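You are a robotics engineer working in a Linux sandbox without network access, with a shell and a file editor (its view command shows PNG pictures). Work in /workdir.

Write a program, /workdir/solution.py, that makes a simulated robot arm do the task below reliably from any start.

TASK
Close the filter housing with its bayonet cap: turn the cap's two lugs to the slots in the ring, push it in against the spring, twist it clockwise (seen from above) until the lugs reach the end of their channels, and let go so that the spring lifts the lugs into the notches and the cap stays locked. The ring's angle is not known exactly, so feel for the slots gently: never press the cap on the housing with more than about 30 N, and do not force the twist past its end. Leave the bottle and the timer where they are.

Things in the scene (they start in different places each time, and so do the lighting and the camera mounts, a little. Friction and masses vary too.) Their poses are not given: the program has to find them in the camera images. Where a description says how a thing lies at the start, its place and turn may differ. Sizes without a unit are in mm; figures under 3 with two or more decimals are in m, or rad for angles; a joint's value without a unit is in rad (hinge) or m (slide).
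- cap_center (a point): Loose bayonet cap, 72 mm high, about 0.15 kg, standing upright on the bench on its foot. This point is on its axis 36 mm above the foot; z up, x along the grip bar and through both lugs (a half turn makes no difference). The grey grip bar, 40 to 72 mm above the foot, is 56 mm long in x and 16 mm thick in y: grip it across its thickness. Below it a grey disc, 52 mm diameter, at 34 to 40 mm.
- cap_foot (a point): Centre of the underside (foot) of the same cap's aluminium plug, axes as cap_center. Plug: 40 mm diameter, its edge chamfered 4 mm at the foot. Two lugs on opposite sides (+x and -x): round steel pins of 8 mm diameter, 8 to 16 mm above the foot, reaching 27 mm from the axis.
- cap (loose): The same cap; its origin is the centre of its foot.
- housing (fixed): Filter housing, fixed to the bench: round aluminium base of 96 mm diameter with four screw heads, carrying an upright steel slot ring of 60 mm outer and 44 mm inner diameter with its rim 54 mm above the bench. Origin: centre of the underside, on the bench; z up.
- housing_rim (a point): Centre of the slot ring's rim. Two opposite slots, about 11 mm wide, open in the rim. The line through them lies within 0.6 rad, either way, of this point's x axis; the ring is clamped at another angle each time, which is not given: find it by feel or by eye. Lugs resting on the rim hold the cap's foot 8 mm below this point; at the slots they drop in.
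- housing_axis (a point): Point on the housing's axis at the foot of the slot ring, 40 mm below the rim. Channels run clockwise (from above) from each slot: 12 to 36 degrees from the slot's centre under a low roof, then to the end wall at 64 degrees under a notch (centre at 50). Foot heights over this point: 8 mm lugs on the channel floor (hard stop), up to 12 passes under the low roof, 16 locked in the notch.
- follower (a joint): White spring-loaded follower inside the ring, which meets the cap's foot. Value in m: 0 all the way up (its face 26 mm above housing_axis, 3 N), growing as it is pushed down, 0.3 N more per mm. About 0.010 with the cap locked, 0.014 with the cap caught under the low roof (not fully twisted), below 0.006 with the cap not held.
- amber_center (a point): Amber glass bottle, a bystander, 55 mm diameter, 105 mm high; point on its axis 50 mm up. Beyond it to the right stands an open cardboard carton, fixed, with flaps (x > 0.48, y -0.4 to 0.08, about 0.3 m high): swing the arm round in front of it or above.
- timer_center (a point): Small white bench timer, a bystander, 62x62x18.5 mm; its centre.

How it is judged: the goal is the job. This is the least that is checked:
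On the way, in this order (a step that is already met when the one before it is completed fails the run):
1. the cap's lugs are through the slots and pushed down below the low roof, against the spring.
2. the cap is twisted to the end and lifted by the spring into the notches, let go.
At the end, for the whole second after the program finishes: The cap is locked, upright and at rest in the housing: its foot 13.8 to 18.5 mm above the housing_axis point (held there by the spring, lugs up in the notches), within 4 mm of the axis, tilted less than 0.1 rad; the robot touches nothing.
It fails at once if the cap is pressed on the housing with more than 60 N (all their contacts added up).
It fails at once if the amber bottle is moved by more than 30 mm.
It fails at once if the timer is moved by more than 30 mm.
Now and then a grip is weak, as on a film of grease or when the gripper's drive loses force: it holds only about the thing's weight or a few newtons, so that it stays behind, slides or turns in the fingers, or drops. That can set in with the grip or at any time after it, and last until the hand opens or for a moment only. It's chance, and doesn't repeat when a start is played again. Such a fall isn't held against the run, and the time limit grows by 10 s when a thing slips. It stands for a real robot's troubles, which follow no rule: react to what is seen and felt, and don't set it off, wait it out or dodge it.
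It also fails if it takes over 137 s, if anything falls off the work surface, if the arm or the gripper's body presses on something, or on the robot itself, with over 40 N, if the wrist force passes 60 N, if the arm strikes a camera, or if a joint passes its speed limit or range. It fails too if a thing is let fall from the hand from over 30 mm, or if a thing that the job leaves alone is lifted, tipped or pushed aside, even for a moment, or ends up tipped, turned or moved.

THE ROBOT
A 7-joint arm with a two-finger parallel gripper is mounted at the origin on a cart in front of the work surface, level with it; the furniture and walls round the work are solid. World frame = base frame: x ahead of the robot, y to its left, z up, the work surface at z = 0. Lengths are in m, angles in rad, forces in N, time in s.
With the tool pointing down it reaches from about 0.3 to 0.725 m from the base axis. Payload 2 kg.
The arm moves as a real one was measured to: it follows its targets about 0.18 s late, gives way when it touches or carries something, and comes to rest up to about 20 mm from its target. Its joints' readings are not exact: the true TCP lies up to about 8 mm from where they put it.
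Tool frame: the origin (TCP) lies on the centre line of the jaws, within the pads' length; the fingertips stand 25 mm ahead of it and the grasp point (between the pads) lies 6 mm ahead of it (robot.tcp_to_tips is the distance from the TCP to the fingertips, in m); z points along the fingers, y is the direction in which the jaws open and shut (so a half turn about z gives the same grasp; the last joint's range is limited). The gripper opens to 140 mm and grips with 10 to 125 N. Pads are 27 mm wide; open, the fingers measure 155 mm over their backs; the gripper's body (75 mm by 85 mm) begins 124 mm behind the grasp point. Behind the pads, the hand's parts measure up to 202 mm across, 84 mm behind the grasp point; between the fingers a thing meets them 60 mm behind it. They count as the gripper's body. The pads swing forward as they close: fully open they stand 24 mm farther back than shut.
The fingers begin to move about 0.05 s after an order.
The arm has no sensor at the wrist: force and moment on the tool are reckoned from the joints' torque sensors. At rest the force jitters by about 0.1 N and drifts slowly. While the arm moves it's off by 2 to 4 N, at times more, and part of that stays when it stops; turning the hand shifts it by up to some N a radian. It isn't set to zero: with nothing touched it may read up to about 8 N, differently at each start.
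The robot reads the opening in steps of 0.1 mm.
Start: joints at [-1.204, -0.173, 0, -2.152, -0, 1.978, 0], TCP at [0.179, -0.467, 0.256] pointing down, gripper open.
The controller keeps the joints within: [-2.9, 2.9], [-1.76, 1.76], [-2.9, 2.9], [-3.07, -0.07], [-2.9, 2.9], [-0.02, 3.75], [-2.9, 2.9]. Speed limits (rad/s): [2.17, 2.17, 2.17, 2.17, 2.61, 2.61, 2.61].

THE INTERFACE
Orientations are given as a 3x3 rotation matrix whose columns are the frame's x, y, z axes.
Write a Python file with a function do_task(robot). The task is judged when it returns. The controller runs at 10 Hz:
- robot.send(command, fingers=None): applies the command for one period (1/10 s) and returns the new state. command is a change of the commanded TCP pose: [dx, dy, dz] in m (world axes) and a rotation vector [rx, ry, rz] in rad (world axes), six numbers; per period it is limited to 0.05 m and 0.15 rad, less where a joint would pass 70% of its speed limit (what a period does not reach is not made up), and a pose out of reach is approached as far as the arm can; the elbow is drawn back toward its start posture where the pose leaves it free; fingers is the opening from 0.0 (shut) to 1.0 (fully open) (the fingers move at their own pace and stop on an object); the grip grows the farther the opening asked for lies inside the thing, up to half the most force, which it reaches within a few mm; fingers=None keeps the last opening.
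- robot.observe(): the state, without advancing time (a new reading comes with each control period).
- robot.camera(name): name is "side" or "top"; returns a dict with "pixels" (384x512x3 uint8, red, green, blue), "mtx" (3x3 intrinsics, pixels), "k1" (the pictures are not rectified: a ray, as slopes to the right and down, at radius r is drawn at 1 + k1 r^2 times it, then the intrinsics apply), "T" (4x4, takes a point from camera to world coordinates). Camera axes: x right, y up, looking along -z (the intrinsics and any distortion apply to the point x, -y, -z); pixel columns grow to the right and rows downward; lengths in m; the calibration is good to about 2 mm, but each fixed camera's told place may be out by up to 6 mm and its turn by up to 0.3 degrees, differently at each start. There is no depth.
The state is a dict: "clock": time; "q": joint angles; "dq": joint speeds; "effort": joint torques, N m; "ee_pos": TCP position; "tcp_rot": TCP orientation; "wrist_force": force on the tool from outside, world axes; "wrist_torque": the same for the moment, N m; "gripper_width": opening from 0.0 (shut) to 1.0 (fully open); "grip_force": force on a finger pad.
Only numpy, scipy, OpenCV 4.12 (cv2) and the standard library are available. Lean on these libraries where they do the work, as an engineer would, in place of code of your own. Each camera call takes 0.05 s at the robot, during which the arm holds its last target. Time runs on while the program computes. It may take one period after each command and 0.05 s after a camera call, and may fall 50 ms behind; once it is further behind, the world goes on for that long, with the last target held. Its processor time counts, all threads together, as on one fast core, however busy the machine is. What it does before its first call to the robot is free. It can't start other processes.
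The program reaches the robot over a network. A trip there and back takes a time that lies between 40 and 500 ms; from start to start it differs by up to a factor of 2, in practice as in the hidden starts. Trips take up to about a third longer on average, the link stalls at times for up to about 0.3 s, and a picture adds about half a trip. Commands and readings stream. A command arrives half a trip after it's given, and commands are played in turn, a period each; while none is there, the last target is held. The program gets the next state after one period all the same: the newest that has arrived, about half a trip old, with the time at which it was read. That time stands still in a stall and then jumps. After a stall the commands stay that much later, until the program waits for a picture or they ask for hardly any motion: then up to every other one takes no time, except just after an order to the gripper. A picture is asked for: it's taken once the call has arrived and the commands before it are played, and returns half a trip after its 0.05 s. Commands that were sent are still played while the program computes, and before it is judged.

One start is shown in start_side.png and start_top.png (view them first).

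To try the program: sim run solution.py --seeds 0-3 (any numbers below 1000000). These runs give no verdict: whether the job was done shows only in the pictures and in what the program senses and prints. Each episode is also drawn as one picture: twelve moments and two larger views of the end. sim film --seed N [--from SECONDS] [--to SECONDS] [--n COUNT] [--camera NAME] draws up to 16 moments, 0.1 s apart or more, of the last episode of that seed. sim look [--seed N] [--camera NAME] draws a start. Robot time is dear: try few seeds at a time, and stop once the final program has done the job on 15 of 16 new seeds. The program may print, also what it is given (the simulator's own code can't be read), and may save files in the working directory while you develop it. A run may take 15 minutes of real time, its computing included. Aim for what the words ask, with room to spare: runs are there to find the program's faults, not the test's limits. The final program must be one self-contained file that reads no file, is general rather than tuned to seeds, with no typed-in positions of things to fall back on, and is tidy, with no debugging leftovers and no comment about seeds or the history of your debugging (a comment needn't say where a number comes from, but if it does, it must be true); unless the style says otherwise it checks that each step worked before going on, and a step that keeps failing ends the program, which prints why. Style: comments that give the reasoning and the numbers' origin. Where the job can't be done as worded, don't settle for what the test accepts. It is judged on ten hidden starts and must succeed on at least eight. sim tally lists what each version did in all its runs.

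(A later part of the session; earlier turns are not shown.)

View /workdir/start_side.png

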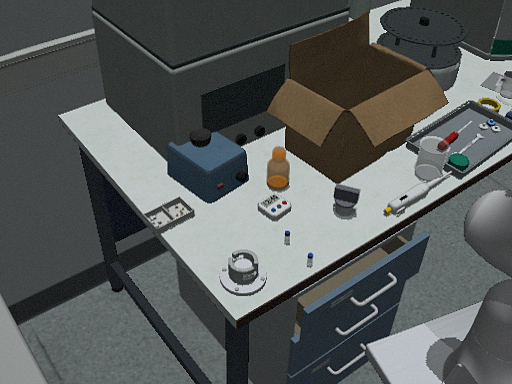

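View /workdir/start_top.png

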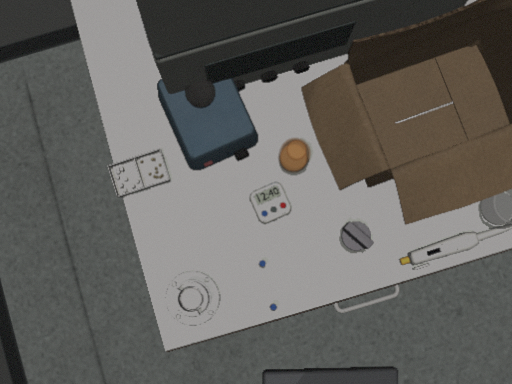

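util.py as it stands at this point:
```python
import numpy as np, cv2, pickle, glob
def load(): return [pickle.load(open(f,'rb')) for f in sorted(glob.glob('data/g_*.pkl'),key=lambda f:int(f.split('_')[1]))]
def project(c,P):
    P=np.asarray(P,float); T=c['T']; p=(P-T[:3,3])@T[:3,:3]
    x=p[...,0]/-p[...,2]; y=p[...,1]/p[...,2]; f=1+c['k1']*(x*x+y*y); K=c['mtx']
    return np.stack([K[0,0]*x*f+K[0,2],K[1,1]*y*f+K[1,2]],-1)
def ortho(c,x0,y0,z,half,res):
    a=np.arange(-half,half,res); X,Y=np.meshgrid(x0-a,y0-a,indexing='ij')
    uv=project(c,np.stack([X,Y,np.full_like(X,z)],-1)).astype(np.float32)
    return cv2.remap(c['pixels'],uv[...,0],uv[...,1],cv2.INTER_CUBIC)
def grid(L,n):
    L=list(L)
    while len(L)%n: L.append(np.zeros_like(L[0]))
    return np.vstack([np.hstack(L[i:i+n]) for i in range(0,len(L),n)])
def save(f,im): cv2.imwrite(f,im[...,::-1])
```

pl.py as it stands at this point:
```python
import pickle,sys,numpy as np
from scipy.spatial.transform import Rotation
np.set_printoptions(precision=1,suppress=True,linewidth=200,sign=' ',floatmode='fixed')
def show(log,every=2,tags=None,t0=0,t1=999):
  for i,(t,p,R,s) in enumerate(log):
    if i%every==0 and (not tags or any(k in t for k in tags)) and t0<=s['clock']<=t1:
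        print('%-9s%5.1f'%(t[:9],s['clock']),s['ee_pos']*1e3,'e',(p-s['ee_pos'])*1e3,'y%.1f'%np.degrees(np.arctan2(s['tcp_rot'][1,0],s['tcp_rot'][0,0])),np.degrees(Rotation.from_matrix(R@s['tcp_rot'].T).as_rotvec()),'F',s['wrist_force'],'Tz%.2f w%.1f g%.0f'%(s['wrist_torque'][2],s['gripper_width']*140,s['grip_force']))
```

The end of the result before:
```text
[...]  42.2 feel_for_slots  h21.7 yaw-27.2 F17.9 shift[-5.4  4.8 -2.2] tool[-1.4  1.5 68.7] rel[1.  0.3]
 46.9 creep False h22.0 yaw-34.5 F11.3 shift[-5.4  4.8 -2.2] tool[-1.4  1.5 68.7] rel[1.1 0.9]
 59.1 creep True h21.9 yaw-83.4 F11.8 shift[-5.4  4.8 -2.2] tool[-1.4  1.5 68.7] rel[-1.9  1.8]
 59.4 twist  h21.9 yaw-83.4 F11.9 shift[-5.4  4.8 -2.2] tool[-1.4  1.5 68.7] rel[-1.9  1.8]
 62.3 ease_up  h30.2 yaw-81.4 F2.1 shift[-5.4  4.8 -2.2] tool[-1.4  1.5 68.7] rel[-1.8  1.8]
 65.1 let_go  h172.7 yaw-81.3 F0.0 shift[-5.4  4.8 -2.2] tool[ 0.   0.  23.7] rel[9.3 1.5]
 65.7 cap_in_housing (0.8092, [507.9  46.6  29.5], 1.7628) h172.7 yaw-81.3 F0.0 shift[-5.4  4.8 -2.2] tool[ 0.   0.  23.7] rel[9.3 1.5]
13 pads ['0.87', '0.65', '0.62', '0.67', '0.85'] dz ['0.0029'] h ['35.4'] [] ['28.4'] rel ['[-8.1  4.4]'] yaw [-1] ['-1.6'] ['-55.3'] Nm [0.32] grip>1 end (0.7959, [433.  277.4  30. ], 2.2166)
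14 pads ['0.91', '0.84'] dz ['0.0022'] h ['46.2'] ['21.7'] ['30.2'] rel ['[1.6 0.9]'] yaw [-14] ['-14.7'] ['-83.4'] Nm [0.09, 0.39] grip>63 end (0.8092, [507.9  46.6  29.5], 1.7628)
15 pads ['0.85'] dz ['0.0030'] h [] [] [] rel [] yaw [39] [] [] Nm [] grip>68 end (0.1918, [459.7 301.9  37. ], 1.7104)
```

```bash
cd /workdir; sim film --seed 15 --from 22 --to 25 --n 12 --camera side; python3 - <<'E'
from util import *
L=[]
for k,idx in ((13,(3,4,5,6)),(15,(4,5))):
    P=pickle.load(open(f'data/run{k}.pkl','rb'))[1]
    for i in idx:
        n,c,s=P[i]
        if k==13:
            u=project(c,[.435,.276,.1]).astype(int);L.append(cv2.resize(c['pixels'][u[1]-48:u[1]+48,u[0]-64:u[0]+64],None,fx=4,fy=4,interpolation=cv2.INTER_CUBIC))
        else: L.append(c['pixels'])
save('a.png',grid(L,3))
from pl import *
show(pickle.load(open('data/run13.pkl','rb'))[0],1,t0=20.6,t1=22.2)
E
```

View /workdir/a.png

```text
picture: /workdir/pics/part_0_15.png
carry     20.6 [ 449.8  118.9  152.8] e [ 0.8 -2.9 21.3] y79.9 [-0.9 -0.3 -0.3] F [ 3.8  1.9 -0.8] Tz0.49 w13.6 g63
carry     20.8 [ 449.9  119.0  158.1] e [ 0.8 -3.0 16.0] y80.0 [-1.0 -0.3 -0.3] F [ 4.6  0.4 -0.1] Tz0.65 w13.6 g63
carry     20.9 [ 450.0  119.0  161.5] e [ 0.7 -3.0 12.6] y80.0 [-1.0 -0.3 -0.3] F [ 4.1  2.2 -0.8] Tz0.56 w13.6 g63
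carry     20.9 [ 450.1  119.0  163.0] e [ 0.6 -3.0 11.2] y80.0 [-1.0 -0.2 -0.3] F [ 4.0  1.8 -0.5] Tz0.53 w13.6 g63
carry     21.1 [ 450.0  119.0  163.1] e [ 0.7 -2.9 11.1] y80.0 [-1.0 -0.3 -0.3] F [ 3.7  1.6 -0.9] Tz0.52 w13.6 g63
carry     21.1 [ 449.9  118.9  163.0] e [ 0.7 -2.9 11.1] y80.0 [-1.0 -0.3 -0.3] F [ 4.1  1.8 -0.9] Tz0.53 w13.6 g63
carry     21.2 [ 449.9  118.9  163.0] e [ 0.7 -2.9 11.1] y80.0 [-1.0 -0.3 -0.3] F [ 4.4  1.8 -0.3] Tz0.51 w16.0 g1
carry     21.3 [ 450.1  118.9  163.3] e [ 0.5 -2.9 10.9] y80.0 [-1.0 -0.2 -0.3] F [ 4.0  2.8 -1.5] Tz0.59 w14.3 g20
go        21.4 [ 449.8  118.8  163.2] e [ 0.9 -1.8 10.9] y80.0 [-1.0 -0.3 -3.1] F [ 4.1  2.5 -0.2] Tz0.52 w11.1 g64
go        21.5 [ 449.8  118.8  163.2] e [  0.9   1.3  10.9] y80.0 [-1.0 -0.3 -4.6] F [ 4.3  2.6 -0.2] Tz0.55 w11.1 g64
go        21.5 [ 449.8  118.8  163.2] e [  1.0   6.0  10.9] y80.0 [-1.0 -0.2 -7.0] F [ 4.3  2.6 -0.2] Tz0.55 w11.1 g64
go        21.5 [ 449.8  118.8  163.2] e [  1.1  12.3  10.9] y80.0 [ -1.0  -0.2 -10.2] F [ 4.3  2.6 -0.2] Tz0.55 w11.1 g64
go        21.8 [ 449.8  118.8  163.2] e [  1.2  20.0  10.9] y80.0 [ -1.0  -0.2 -14.0] F [ 4.3  2.5  0.1] Tz0.55 w11.1 g64
go        21.9 [ 449.8  118.8  163.2] e [  1.3  28.8  10.9] y80.0 [ -1.0  -0.1 -18.4] F [ 4.3  2.5  0.1] Tz0.56 w11.1 g64
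go        22.1 [ 449.8  118.8  163.2] e [  1.5  38.5  10.9] y79.9 [ -1.0  -0.1 -23.2] F [ 4.4  2.5  0.2] Tz0.59 w11.1 g64
go        22.1 [ 449.8  118.8  163.2] e [  1.6  48.9  10.9] y79.1 [ -1.0  -0.1 -27.6] F [ 5.2  2.5  0.6] Tz0.67 w11.1 g64
```

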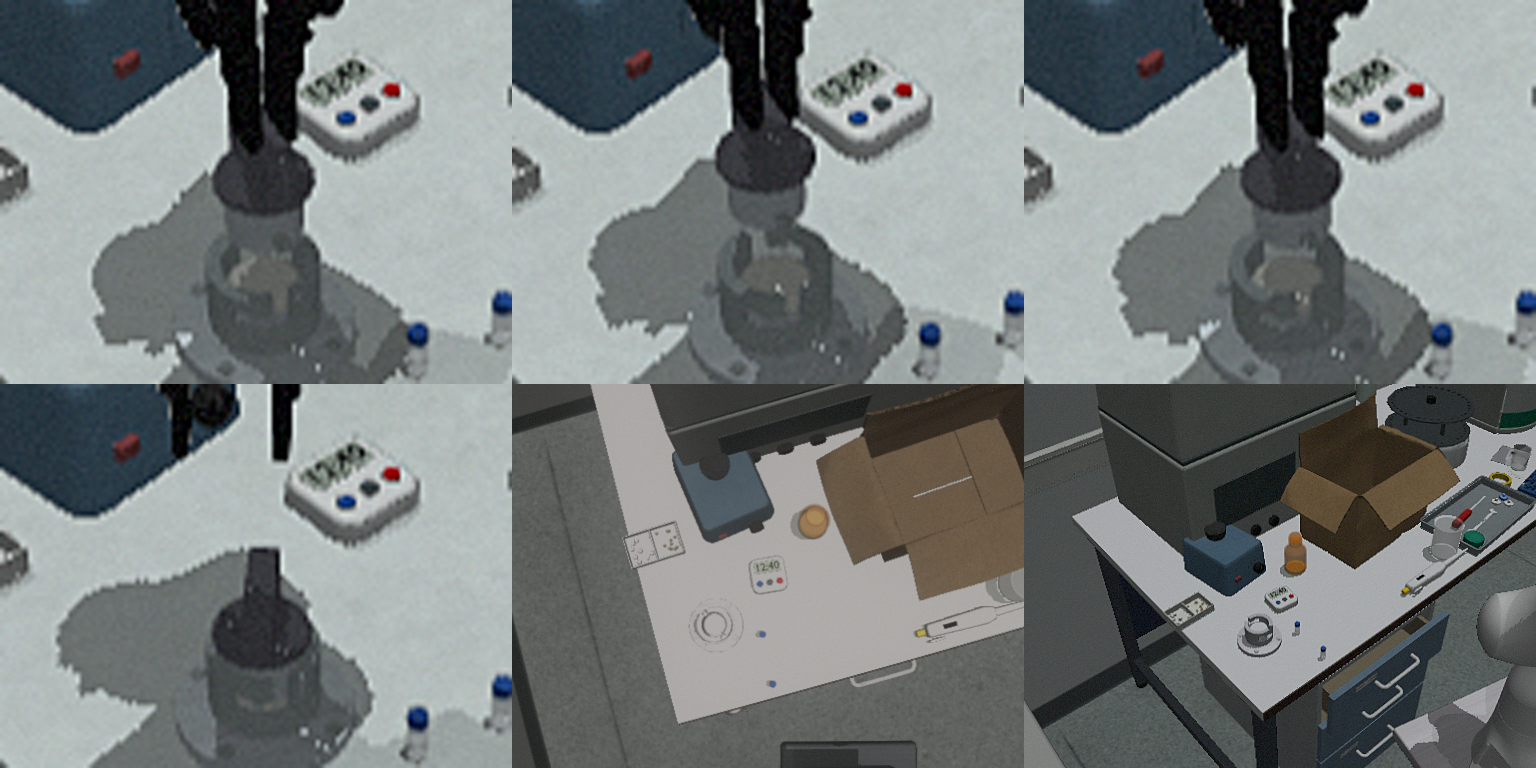

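View /workdir/pics/part_0_15.png

```bash
cd /workdir; python3 -c "
from pl import *
show(pickle.load(open('data/run13.pkl','rb'))[0],5,t0=25,t1=68);print()
show(pickle.load(open('data/run13.pkl','rb'))[0],4,t0=81,t1=96)"
```

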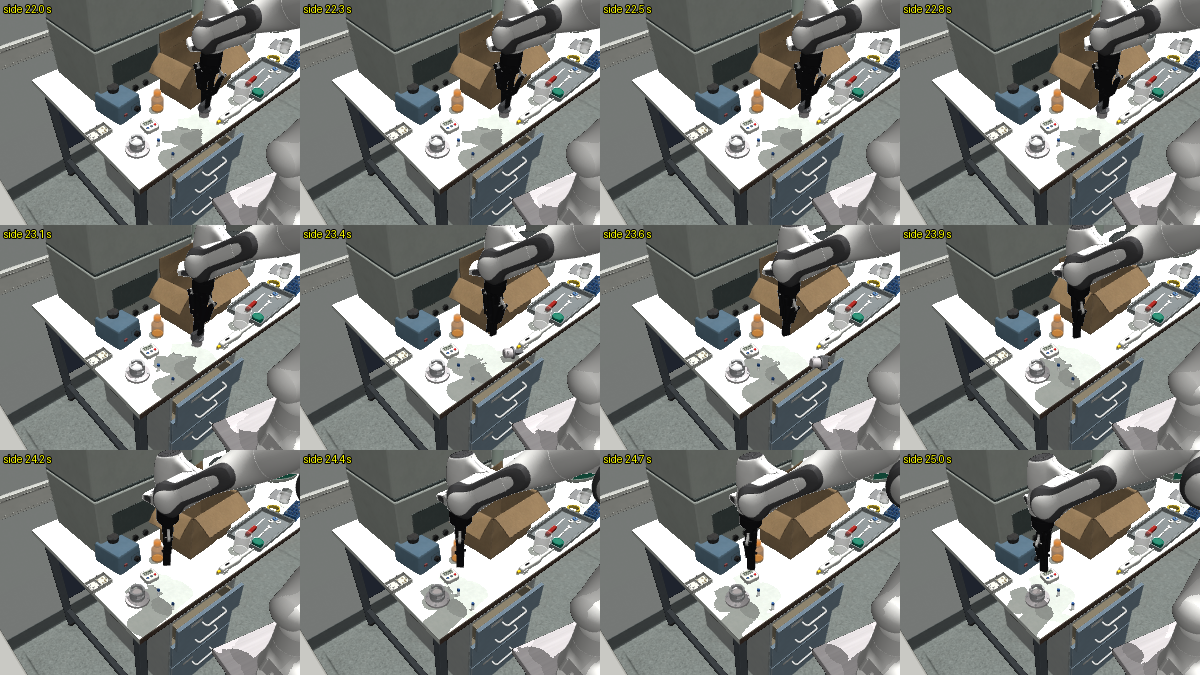

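```text
go_to_hei 25.2 [ 448.2  274.7  167.8] e [10.3 -5.2 -2.3] y-1.3 [-1.0  0.1 -0.8] F [-0.8  1.8 -1.4] Tz-0.25 w11.1 g64
enter_bor 25.7 [ 457.9  274.0  163.2] e [  8.2  -6.4 -11.1] y-1.7 [-0.8 -0.2 -0.5] F [ 1.6  2.8  1.2] Tz-0.37 w11.1 g64
enter_bor 26.2 [ 457.5  271.8  151.0] e [ 10.1   5.5   1.1] y-1.7 [-0.3 -0.9 -0.4] F [ 0.5  4.0  0.4] Tz-0.58 w11.1 g64
enter_bor 26.7 [ 457.9  273.1  151.0] e [ 2.4  4.5  1.2] y-1.6 [-0.4 -0.8 -0.5] F [-1.1  2.9  2.8] Tz-0.46 w11.1 g64
enter_bor 27.2 [ 458.3  273.0  151.0] e [ 0.0 -3.0 -8.9] y-1.7 [-0.4 -0.7 -0.4] F [-0.1  3.4  2.6] Tz-0.57 w11.1 g64
enter_bor 27.6 [ 459.4  273.8  150.7] e [  6.1  -5.9 -10.2] y-1.7 [-0.4 -0.5 -0.5] F [ 1.1  3.6  7.9] Tz-0.61 w11.1 g65
enter_bor 28.1 [ 460.8  274.5  150.5] e [  5.6   0.3 -10.2] y-1.6 [-0.5 -0.2 -0.6] F [  0.0   3.1  11.2] Tz-0.49 w11.1 g65
go_to_hei 28.7 [ 462.6  273.4  150.5] e [ 0.3 -0.7 17.0] y-1.7 [-0.5 -0.0 -0.4] F [-1.4  3.2  9.3] Tz-0.40 w11.1 g65
enter_bor 29.2 [ 462.7  273.8  151.0] e [ 0.4 -0.9 29.2] y-1.7 [-0.5 -0.0 -0.5] F [-0.0  1.5  0.9] Tz-0.21 w11.1 g64
go_to_hei 30.4 [ 463.2  274.4  169.7] e [ 6.7 -5.9  9.6] y-1.6 [-0.5  0.0 -0.5] F [ 2.2  2.2 -2.3] Tz-0.35 w11.1 g64
go_to_hei 30.9 [ 464.9  272.9  170.3] e [  7.0   3.2 -10.6] y-1.9 [-0.5  0.1 -0.3] F [ 1.7  3.5 -1.6] Tz-0.49 w11.1 g64
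go_to_hei 31.4 [ 463.2  271.3  162.9] e [ -1.0   7.1 -18.7] y-1.9 [-0.2 -0.5 -0.2] F [ 1.5  1.3  1.6] Tz-0.30 w11.1 g64
enter_bor 31.9 [ 464.2  273.7  150.5] e [-4.1 -1.5 -6.4] y-1.8 [-0.2 -0.5 -0.4] F [ 2.2  1.1  6.0] Tz-0.32 w11.1 g64
enter_bor 32.4 [ 463.9  275.8  150.4] e [ 2.3 -7.6 -6.3] y-1.6 [-0.3 -0.3 -0.6] F [ 2.6  1.6  9.2] Tz-0.36 w11.1 g65
enter_bor 32.9 [ 464.3  275.6  150.5] e [ 1.9  0.6 -6.3] y-1.6 [-0.3 -0.3 -0.6] F [ 2.2  4.0  9.8] Tz-0.52 w11.1 g65
enter_bor 33.4 [ 464.6  275.3  150.5] e [-7.4  2.1 -6.3] y-1.6 [-0.4 -0.2 -0.5] F [ 1.6  3.6  9.6] Tz-0.46 w11.1 g65
enter_bor 33.8 [ 464.1  276.1  150.5] e [-10.7  -7.7  -6.3] y-1.5 [-0.4 -0.1 -0.6] F [ 1.4  2.5  8.3] Tz-0.44 w11.1 g65
enter_bor 34.4 [ 463.3  276.0  150.4] e [-3.4 -9.1 -6.2] y-1.5 [-0.5 -0.0 -0.6] F [ 1.4  4.3  8.1] Tz-0.60 w11.1 g65
enter_bor 34.9 [ 463.0  275.5  150.5] e [-2.1 -2.6 -6.3] y-1.5 [-0.5  0.1 -0.6] F [ 0.6  6.0  6.9] Tz-0.69 w11.1 g65
enter_bor 35.4 [ 462.3  275.2  150.5] e [-10.0  -0.9  -6.3] y-1.5 [-0.5  0.1 -0.6] F [ 0.3  4.8  6.9] Tz-0.58 w11.1 g65
enter_bor 35.9 [ 461.2  275.0  150.5] e [-11.1  -7.4  -6.3] y-1.5 [-0.5  0.2 -0.7] F [ 1.7  3.9  6.7] Tz-0.63 w11.1 g65
enter_bor 36.4 [ 460.3  274.8  150.4] e [ -3.0 -10.2  -6.3] y-1.4 [-0.5  0.2 -0.7] F [ 3.5  3.5  6.3] Tz-0.55 w11.1 g65
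enter_bor 36.9 [ 460.0  274.1  150.5] e [-0.7 -2.0 -6.3] y-1.5 [-0.6  0.2 -0.7] F [ 1.5  4.9  5.9] Tz-0.52 w11.1 g65
enter_bor 37.4 [ 459.8  273.8  150.5] e [ -8.1   0.1 -16.3] y-1.5 [-0.6  0.2 -0.6] F [ 0.3  4.6  6.7] Tz-0.51 w11.1 g65
enter_bor 37.9 [ 459.5  274.3  150.3] e [-10.1  -8.1 -17.7] y-1.5 [-0.6  0.3 -0.7] F [-0.9  2.7 10.1] Tz-0.47 w11.1 g65
enter_bor 38.4 [ 459.1  274.4  150.2] e [ -3.1 -10.7 -17.7] y-1.4 [-0.7  0.4 -0.7] F [-0.0  2.0 11.4] Tz-0.43 w11.1 g65
go_to_hei 38.9 [ 459.2  273.9  150.2] e [-4.9 -4.7  9.8] y-1.5 [-0.7  0.5 -0.6] F [-0.5  3.5 12.8] Tz-0.41 w11.1 g65
enter_bor 39.4 [ 459.2  273.8  150.7] e [-4.7 -4.5 22.0] y-1.5 [-0.8  0.6 -0.6] F [ 1.3  2.9  0.8] Tz-0.38 w11.1 g64
go_to_hei 40.6 [ 454.4  271.0  161.8] e [-12.5  -0.3  10.1] y-1.5 [-0.5  0.0 -0.6] F [-0.1  2.8 -1.7] Tz-0.42 w11.1 g64
go_to_hei 41.1 [ 451.1  273.6  162.0] e [-1.7 -4.6 -9.7] y-1.3 [-0.4 -0.2 -0.8] F [-0.1  3.7 -1.4] Tz-0.48 w11.1 g64
go_to_hei 41.6 [ 442.9  271.9  153.7] e [ 11.8   7.7 -17.0] y-1.4 [ 0.1 -0.9 -0.8] F [ 1.5  1.9  1.2] Tz-0.31 w11.1 g64
enter_bor 42.1 [ 445.5  276.7  141.5] e [ 5.4  5.3 -4.8] y-1.2 [-0.3 -0.2 -1.0] F [ 1.3  6.8  3.7] Tz-0.68 w11.1 g64
enter_bor 42.6 [ 447.1  279.2  136.0] e [ 0.5 -8.2  0.7] y-1.3 [-0.3 -0.2 -0.9] F [-1.2  2.7  3.2] Tz-0.45 w11.1 g64
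enter_bor 43.1 [ 446.9  278.9  135.8] e [13.6 -5.6  0.9] y-1.3 [-0.3 -0.2 -0.9] F [-0.0  4.0  3.0] Tz-0.42 w11.1 g64
enter_bor 43.6 [ 447.3  278.6  135.9] e [15.8 -0.0  0.8] y-1.3 [-0.3 -0.2 -0.8] F [-1.3  5.2  2.6] Tz-0.49 w11.1 g64
enter_bor 44.1 [ 447.9  278.7  135.8] e [ 7.7  1.2  0.9] y-1.4 [-0.3 -0.3 -0.8] F [-3.5  4.7  2.7] Tz-0.42 w11.1 g64
enter_bor 44.6 [ 447.7  278.9  135.7] e [10.1 -4.2  1.0] y-1.3 [-0.2 -0.3 -0.8] F [-2.4  2.5  1.9] Tz-0.23 w11.1 g64
enter_bor 45.1 [ 448.0  279.2  135.6] e [17.1 -9.0  1.1] y-1.3 [-0.2 -0.5 -0.8] F [-3.7  2.5  3.6] Tz-0.26 w11.1 g64
enter_bor 45.6 [ 448.6  278.7  135.6] e [ 20.7   0.5   1.2] y-1.4 [-0.1 -0.6 -0.8] F [-4.4  3.8  4.1] Tz-0.20 w11.1 g64
enter_bor 46.1 [ 448.8  278.7  135.6] e [ 15.1   2.6   1.1] y-1.4 [-0.1 -0.6 -0.7] F [-4.6  3.7  3.8] Tz-0.22 w11.1 g64
enter_bor 46.6 [ 449.2  279.1  135.5] e [12.7 -6.7  1.2] y-1.4 [ 0.0 -0.9 -0.7] F [-3.1  2.6  5.4] Tz-0.21 w11.1 g64
enter_bor 47.1 [ 449.2  279.2  135.5] e [23.1 -6.8  1.3] y-1.5 [ 0.0 -0.9 -0.7] F [-1.9  2.3  4.5] Tz-0.18 w11.1 g64
enter_bor 47.6 [ 449.6  278.9  135.4] e [25.4 -0.2  1.3] y-1.5 [ 0.1 -1.0 -0.6] F [-4.2  3.5  5.3] Tz-0.17 w11.1 g64
enter_bor 48.1 [ 450.1  279.1  135.4] e [17.2  1.4 -8.7] y-1.6 [ 0.1 -1.2 -0.5] F [-5.5  1.5  6.9] Tz0.02 w11.1 g64
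enter_bor 48.6 [ 449.5  279.3  132.0] e [15.7 -6.6 -8.3] y-1.6 [ 0.3 -1.5 -0.5] F [-4.0  2.5  8.2] Tz-0.11 w11.1 g65
enter_bor 49.1 [ 449.5  279.4  130.0] e [ 23.0  -8.7 -10.0] y-1.6 [ 0.3 -1.6 -0.5] F [-3.6  2.7  8.4] Tz-0.18 w11.1 g65
enter_bor 49.6 [ 449.7  279.2  127.4] e [ 24.4  -1.0 -10.0] y-1.7 [ 0.3 -1.7 -0.5] F [-6.6  4.4  8.7] Tz-0.25 w11.1 g65
enter_bor 50.1 [ 449.7  279.1  126.1] e [16.8  0.8 -9.6] y-1.7 [ 0.3 -1.7 -0.4] F [-7.6  4.5  9.8] Tz-0.32 w11.1 g65
enter_bor 50.6 [ 449.3  279.5  125.0] e [ 15.2  -7.2 -14.7] y-1.7 [ 0.3 -1.7 -0.5] F [-6.9  4.0  8.8] Tz-0.41 w11.1 g65
enter_bor 51.1 [ 449.0  279.6  121.2] e [ 23.0  -9.2 -15.1] y-1.7 [ 0.4 -1.8 -0.5] F [-6.3  5.4 11.1] Tz-0.65 w11.1 g65
enter_bor 51.6 [ 448.9  279.4  119.7] e [ 24.7  -1.6 -16.6] y-1.7 [ 0.3 -1.7 -0.5] F [-9.4  6.3 14.0] Tz-0.72 w11.1 g65
enter_bor 52.1 [ 448.9  279.4  119.5] e [ 16.3  -0.2 -17.2] y-1.7 [ 0.3 -1.7 -0.5] F [-10.5   6.3  16.1] Tz-0.66 w11.1 g65
feel_for_ 52.6 [ 448.8  279.7  119.5] e [ 14.1  -8.4 -17.2] y-1.6 [ 0.3 -1.7 -1.3] F [-9.4  3.9 15.6] Tz-0.58 w11.1 g65
feel_for_ 53.1 [ 448.7  279.6  119.4] e [ 21.6 -10.3 -17.2] y-1.6 [ 0.3 -1.7 -2.5] F [-9.8  4.5 17.5] Tz-0.62 w11.1 g66
feel_for_ 53.6 [ 448.9  279.4  119.4] e [ 23.1  -2.6 -17.3] y-2.4 [ 0.2 -1.7 -3.0] F [-10.3   6.1  18.1] Tz-0.58 w11.1 g66
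feel_for_ 54.1 [ 448.9  279.5  119.3] e [ 15.5  -0.9 -17.3] y-3.5 [ 0.1 -1.7 -3.2] F [-9.1  6.1 17.6] Tz-0.60 w11.1 g66
feel_for_ 54.6 [ 448.8  279.7  119.3] e [ 13.8  -8.6 -17.3] y-4.8 [ 0.1 -1.7 -3.1] F [-8.4  5.8 17.4] Tz-0.68 w11.1 g66
feel_for_ 55.1 [ 448.6  279.9  119.3] e [ 21.6 -10.6 -17.2] y-6.2 [ 0.1 -1.7 -2.9] F [-8.5  4.8 17.1] Tz-0.54 w11.1 g66
sink      55.6 [ 448.9  279.4  119.3] e [ 23.2  -2.6 -19.2] y-7.4 [ 0.1 -1.7  0.1] F [-9.0  4.1 17.2] Tz-0.28 w11.1 g66
sink      56.1 [ 448.8  279.5  119.3] e [ 15.8  -0.8 -21.6] y-8.4 [ 0.1 -1.7  1.1] F [-8.9  3.1 17.3] Tz-0.31 w11.1 g66
sink      56.6 [ 448.6  279.9  119.2] e [ 13.8  -8.9 -21.6] y-8.1 [ 0.1 -1.7  0.9] F [-7.6  1.2 18.1] Tz-0.32 w11.1 g66
feel_for_ 57.1 [ 448.5  279.8  119.2] e [ 21.2 -10.8 -17.3] y-8.1 [ 0.1 -1.7  3.0] F [-7.4  1.6 19.9] Tz-0.35 w11.1 g66
feel_for_ 57.6 [ 448.7  279.3  119.3] e [ 22.7  -2.8 -17.3] y-6.6 [ 0.1 -1.7  2.7] F [-8.0  3.9 18.5] Tz-0.48 w11.1 g66
sink      58.1 [ 448.7  279.2  119.3] e [ 15.5  -0.7 -21.6] y-5.3 [ 0.1 -1.7 -0.8] F [-8.8  3.4 18.3] Tz-0.54 w11.1 g66
sink      58.6 [ 448.6  279.3  119.3] e [ 13.8  -8.3 -21.6] y-5.1 [ 0.1 -1.7 -1.1] F [-8.8  3.1 18.0] Tz-0.47 w11.1 g66
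feel_for_ 59.1 [ 448.5  279.4  119.2] e [ 21.1 -10.5 -17.3] y-5.2 [ 0.0 -1.7 -2.4] F [-8.0  2.4 20.0] Tz-0.41 w11.1 g66
feel_for_ 59.6 [ 448.7  279.2  119.2] e [ 22.7  -2.8 -17.4] y-5.3 [ 0.0 -1.7 -3.5] F [-9.1  4.7 18.5] Tz-0.49 w11.1 g66
feel_for_ 60.1 [ 448.8  279.3  119.3] e [ 15.6  -0.7 -17.3] y-7.0 [ 0.0 -1.7 -3.0] F [-9.2  4.5 17.0] Tz-0.30 w11.1 g66
feel_for_ 60.6 [ 448.6  279.8  119.3] e [ 14.2  -8.6 -17.3] y-8.5 [ 0.0 -1.7 -2.9] F [-8.5  2.8 14.9] Tz-0.31 w11.1 g65
feel_for_ 61.1 [ 448.5  279.8  119.3] e [ 21.9 -10.4 -17.2] y-9.7 [ 0.0 -1.7 -2.9] F [-7.9  2.8 16.2] Tz-0.29 w11.1 g65
feel_for_ 61.6 [ 448.8  279.3  119.3] e [ 23.5  -2.4 -17.3] y-10.9 [ 0.0 -1.7 -3.0] F [-10.0   3.8  17.8] Tz-0.20 w11.1 g66
feel_for_ 62.1 [ 448.8  279.4  119.4] e [ 16.0  -0.6 -17.4] y-12.0 [-0.0 -1.7 -3.8] F [-10.2   4.0  16.3] Tz-0.20 w11.1 g66
feel_for_ 62.6 [ 448.5  279.9  119.3] e [ 14.3  -8.7 -17.3] y-13.9 [-0.0 -1.7 -4.4] F [-8.9  3.3 16.3] Tz-0.32 w11.1 g65
feel_for_ 63.1 [ 448.4  279.9  119.3] e [ 22.0 -10.6 -17.2] y-16.5 [-0.0 -1.7 -4.4] F [-7.3  4.2 16.6] Tz-0.42 w11.1 g65
feel_for_ 63.6 [ 448.6  279.5  119.2] e [ 23.8  -2.6 -17.2] y-18.8 [-0.0 -1.7 -4.5] F [-9.8  5.3 16.1] Tz-0.36 w11.1 g66
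feel_for_ 64.1 [ 448.6  279.6  119.3] e [ 16.5  -0.6 -17.3] y-21.1 [-0.0 -1.7 -4.8] F [-9.3  5.6 16.9] Tz-0.41 w11.1 g66
feel_for_ 64.4 [ 448.5  279.8  119.2] e [ 14.7  -8.5 -17.3] y-22.7 [-0.0 -1.7 -5.6] F [-8.5  7.0 16.7] Tz-0.66 w11.1 g66
feel_for_ 65.1 [ 448.6  279.7  119.3] e [ 22.1 -10.3 -17.4] y-25.5 [-0.0 -1.6 -5.3] F [-9.3  5.5 17.8] Tz-0.48 w11.1 g66
sink      65.6 [ 448.4  280.0  119.2] e [ 23.7  -3.2 -21.4] y-28.1 [ 0.1 -1.6  1.2] F [-9.4  3.0 16.7] Tz-0.16 w11.1 g65
sink      66.1 [ 448.3  279.9  119.1] e [ 16.0  -1.4 -21.5] y-30.5 [ 0.1 -1.6  3.6] F [-8.1  2.8 16.9] Tz-0.17 w11.1 g65
sink      66.6 [ 448.5  279.4  119.0] e [ 14.2  -8.5 -21.7] y-28.1 [ 0.1 -1.7  1.2] F [-10.5   6.2  20.7] Tz-0.63 w11.1 g66
sink      67.1 [ 448.5  279.6  119.0] e [ 21.5 -10.6 -21.8] y-28.0 [ 0.0 -1.6 -0.1] F [-10.7   4.7  19.1] Tz-0.53 w11.1 g66
sink      67.6 [ 448.4  279.8  119.0] e [ 23.3  -3.3 -21.7] y-28.0 [ 0.0 -1.6 -0.1] F [-9.5  4.2 18.1] Tz-0.59 w11.1 g66

go        81.9 [ 467.0  269.1  150.5] e [ 0.6  4.8  2.4] y-27.1 [-0.2 -0.9 -0.8] F [ 0.3  3.8  2.0] Tz-0.52 w42.0 g0
pick      82.3 [ 467.1  269.0  150.5] e [-8.9 12.6  2.4] y-27.1 [-0.2 -0.9 -0.8] F [ 0.6  3.6  1.7] Tz-0.55 w42.0 g0
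pick      82.7 [ 461.5  277.7  150.0] e [-3.3  3.9  4.0] y-26.9 [-0.1 -0.9 -1.0] F [ 0.3  3.6  1.9] Tz-0.51 w42.0 g0
pick      83.1 [ 460.5  276.2  148.6] e [-12.5   6.4   6.6] y-27.3 [ 0.0 -1.0 -0.5] F [-0.8  3.4  1.4] Tz-0.43 w42.0 g0
pick      83.5 [ 460.0  276.5  148.5] e [-17.2   7.2   7.3] y-27.3 [ 0.1 -1.0 -0.6] F [-0.5  2.7  0.5] Tz-0.39 w42.0 g0
pick      83.9 [ 449.1  279.5  150.5] e [-1.7  2.7  5.9] y-26.9 [ 0.4 -0.8 -1.0] F [-0.5  3.1  0.8] Tz-0.41 w42.0 g0
pick      84.3 [ 446.7  278.0  150.5] e [ 1.0  4.7  5.5] y-27.1 [ 0.5 -0.8 -0.8] F [-0.3  3.9  3.3] Tz-0.51 w42.0 g0
pick      84.7 [ 450.3  273.5  150.7] e [-10.7  13.6   6.0] y-27.7 [ 0.5 -0.7 -0.2] F [ 0.1  3.7  2.1] Tz-0.58 w42.0 g0
pick      85.1 [ 447.3  278.7  150.7] e [-7.8  8.1  6.4] y-27.0 [ 0.5 -0.7 -0.8] F [ 0.3  4.4  3.4] Tz-0.63 w42.0 g0
go_to_hei 85.5 [ 442.1  283.2  151.0] e [ 5.0 -2.3  4.7] y-26.9 [ 0.5 -0.7 -1.0] F [ 0.6  3.4  1.5] Tz-0.52 w42.0 g0
go_to_hei 85.9 [ 446.4  276.3  151.1] e [ -3.7   7.0 -15.1] y-27.8 [ 0.5 -0.6 -0.1] F [-1.5  4.2  0.3] Tz-0.51 w42.0 g0
go_to_hei 86.3 [ 448.1  274.0  147.9] e [-12.5  17.8 -35.0] y-28.1 [ 0.5 -0.5  0.2] F [-0.8  2.9  2.3] Tz-0.41 w42.0 g0
pick      86.7 [ 438.3  281.1  124.2] e [  6.3   4.2 -15.5] y-26.9 [ 0.4 -0.5 -0.9] F [-2.5  4.3  1.7] Tz-0.49 w42.0 g0
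pick      87.1 [ 436.9  282.4  107.9] e [13.7 -3.8  0.8] y-27.4 [ 0.3 -0.6 -0.5] F [-1.5  1.9  2.5] Tz-0.21 w42.0 g0
pick      87.5 [ 444.7  272.4  107.1] e [-4.2 18.6  1.6] y-28.7 [ 0.3 -0.5  0.8] F [-1.0  3.5  0.5] Tz-0.52 w42.0 g0
pick      87.9 [ 445.0  274.2  107.2] e [-6.2 20.3  1.5] y-28.5 [ 0.3 -0.5  0.7] F [ 0.8  2.7  0.9] Tz-0.45 w42.0 g0
pick      88.3 [ 437.5  286.1  107.2] e [13.7 -6.8  1.6] y-27.0 [ 0.3 -0.5 -0.8] F [ 0.6  4.2  3.3] Tz-0.61 w42.0 g0
pick      88.7 [ 441.0  281.2  107.2] e [ 7.2  1.2  1.6] y-27.7 [ 0.4 -0.4 -0.1] F [ 0.5  3.3  0.2] Tz-0.51 w42.0 g0
go_to_hei 89.1 [ 448.4  271.0  107.2] e [-4.5 16.1 -7.5] y-28.8 [ 0.4 -0.4  1.0] F [-2.1  0.2 -0.2] Tz0.02 w42.0 g0
pick      89.5 [ 443.7  279.4  107.0] e [ 0.2  7.7 -7.3] y-27.8 [ 0.4 -0.4 -0.1] F [-2.1  2.0  1.2] Tz-0.16 w42.0 g0
pick      89.9 [ 441.8  283.2   99.0] e [ 2.1  3.9  0.8] y-27.3 [ 0.5 -0.6 -0.5] F [ 0.3  3.6  2.1] Tz-0.47 w42.0 g0
pick      90.3 [ 441.8  283.2   98.9] e [ 2.1  3.9 -2.5] y-27.3 [ 0.5 -0.6 -0.5] F [ 0.1  3.3  1.8] Tz-0.45 w42.0 g0
pick      90.7 [ 442.0  283.6   98.7] e [ 1.9  3.5 -3.1] y-27.3 [ 0.4 -0.5 -0.5] F [-0.3  3.5  1.6] Tz-0.44 w42.0 g0
pick      91.1 [ 442.1  284.1   96.0] e [ 1.8  3.1  0.3] y-27.3 [ 0.4 -0.6 -0.6] F [-0.5  2.7  1.8] Tz-0.33 w42.0 g0
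pick      91.5 [ 442.0  284.3   95.9] e [ 1.9  2.8  0.4] y-27.2 [ 0.4 -0.6 -0.6] F [-0.2  3.0  1.7] Tz-0.36 w36.1 g0
pick      91.9 [ 441.8  284.3   95.9] e [ 2.1  2.8  0.5] y-27.2 [ 0.4 -0.6 -0.6] F [-3.4  0.4  7.9] Tz-0.34 w13.6 g64
pick      92.3 [ 441.8  284.3   95.9] e [ 2.1  2.8  0.5] y-27.2 [ 0.4 -0.6 -0.6] F [-3.4  0.4  7.8] Tz-0.33 w13.6 g64
fit_cap   92.7 [ 441.8  284.3   95.9] e [-0.9  7.5 -7.5] y-27.2 [ 0.4 -0.6 -0.6] F [-3.4  0.5  7.9] Tz-0.35 w13.6 g64
fit_cap   93.1 [ 441.7  284.1   95.9] e [ -0.8   7.6 -15.6] y-27.2 [ 0.5 -0.6 -0.6] F [-2.0  1.1  7.6] Tz-0.33 w13.6 g64
fit_cap   93.5 [ 441.5  284.1   93.9] e [ -0.6   7.6 -21.6] y-27.2 [ 0.4 -0.4 -0.6] F [-2.5  1.2  8.1] Tz-0.34 w13.6 g64
fit_cap   93.7 [ 441.1  284.3   92.4] e [ -0.3   7.4 -23.0] y-27.2 [ 0.3 -0.4 -0.7] F [-0.8  0.8  8.9] Tz-0.39 w13.6 g64
fit_cap   94.3 [ 441.2  284.1   91.6] e [ -1.3   7.0 -22.8] y-27.2 [ 0.3 -0.3 -0.6] F [-3.8  1.7 19.0] Tz-0.51 w13.6 g65
twist     94.7 [ 441.2  284.1   91.6] e [  0.3   1.5 -18.2] y-27.2 [ 0.3 -0.3  0.0] F [-3.9  0.7 19.4] Tz-0.45 w13.6 g65
twist     95.1 [ 441.2  284.1   91.5] e [-0.0  1.2 -9.5] y-27.2 [ 0.3 -0.3 -1.4] F [-3.6  0.4 19.7] Tz-0.40 w13.6 g65
twist     95.5 [ 441.3  284.2   91.7] e [-0.1  1.4 -9.6] y-27.2 [ 0.2 -0.2 -6.2] F [-3.6  0.8 14.8] Tz-0.45 w13.6 g65
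twist     95.8 [ 441.3  284.2   91.8] e [ 1.0  2.2 -9.8] y-27.4 [  0.2  -0.2 -13.9] F [-3.9  1.3 12.1] Tz-0.40 w13.6 g65
```

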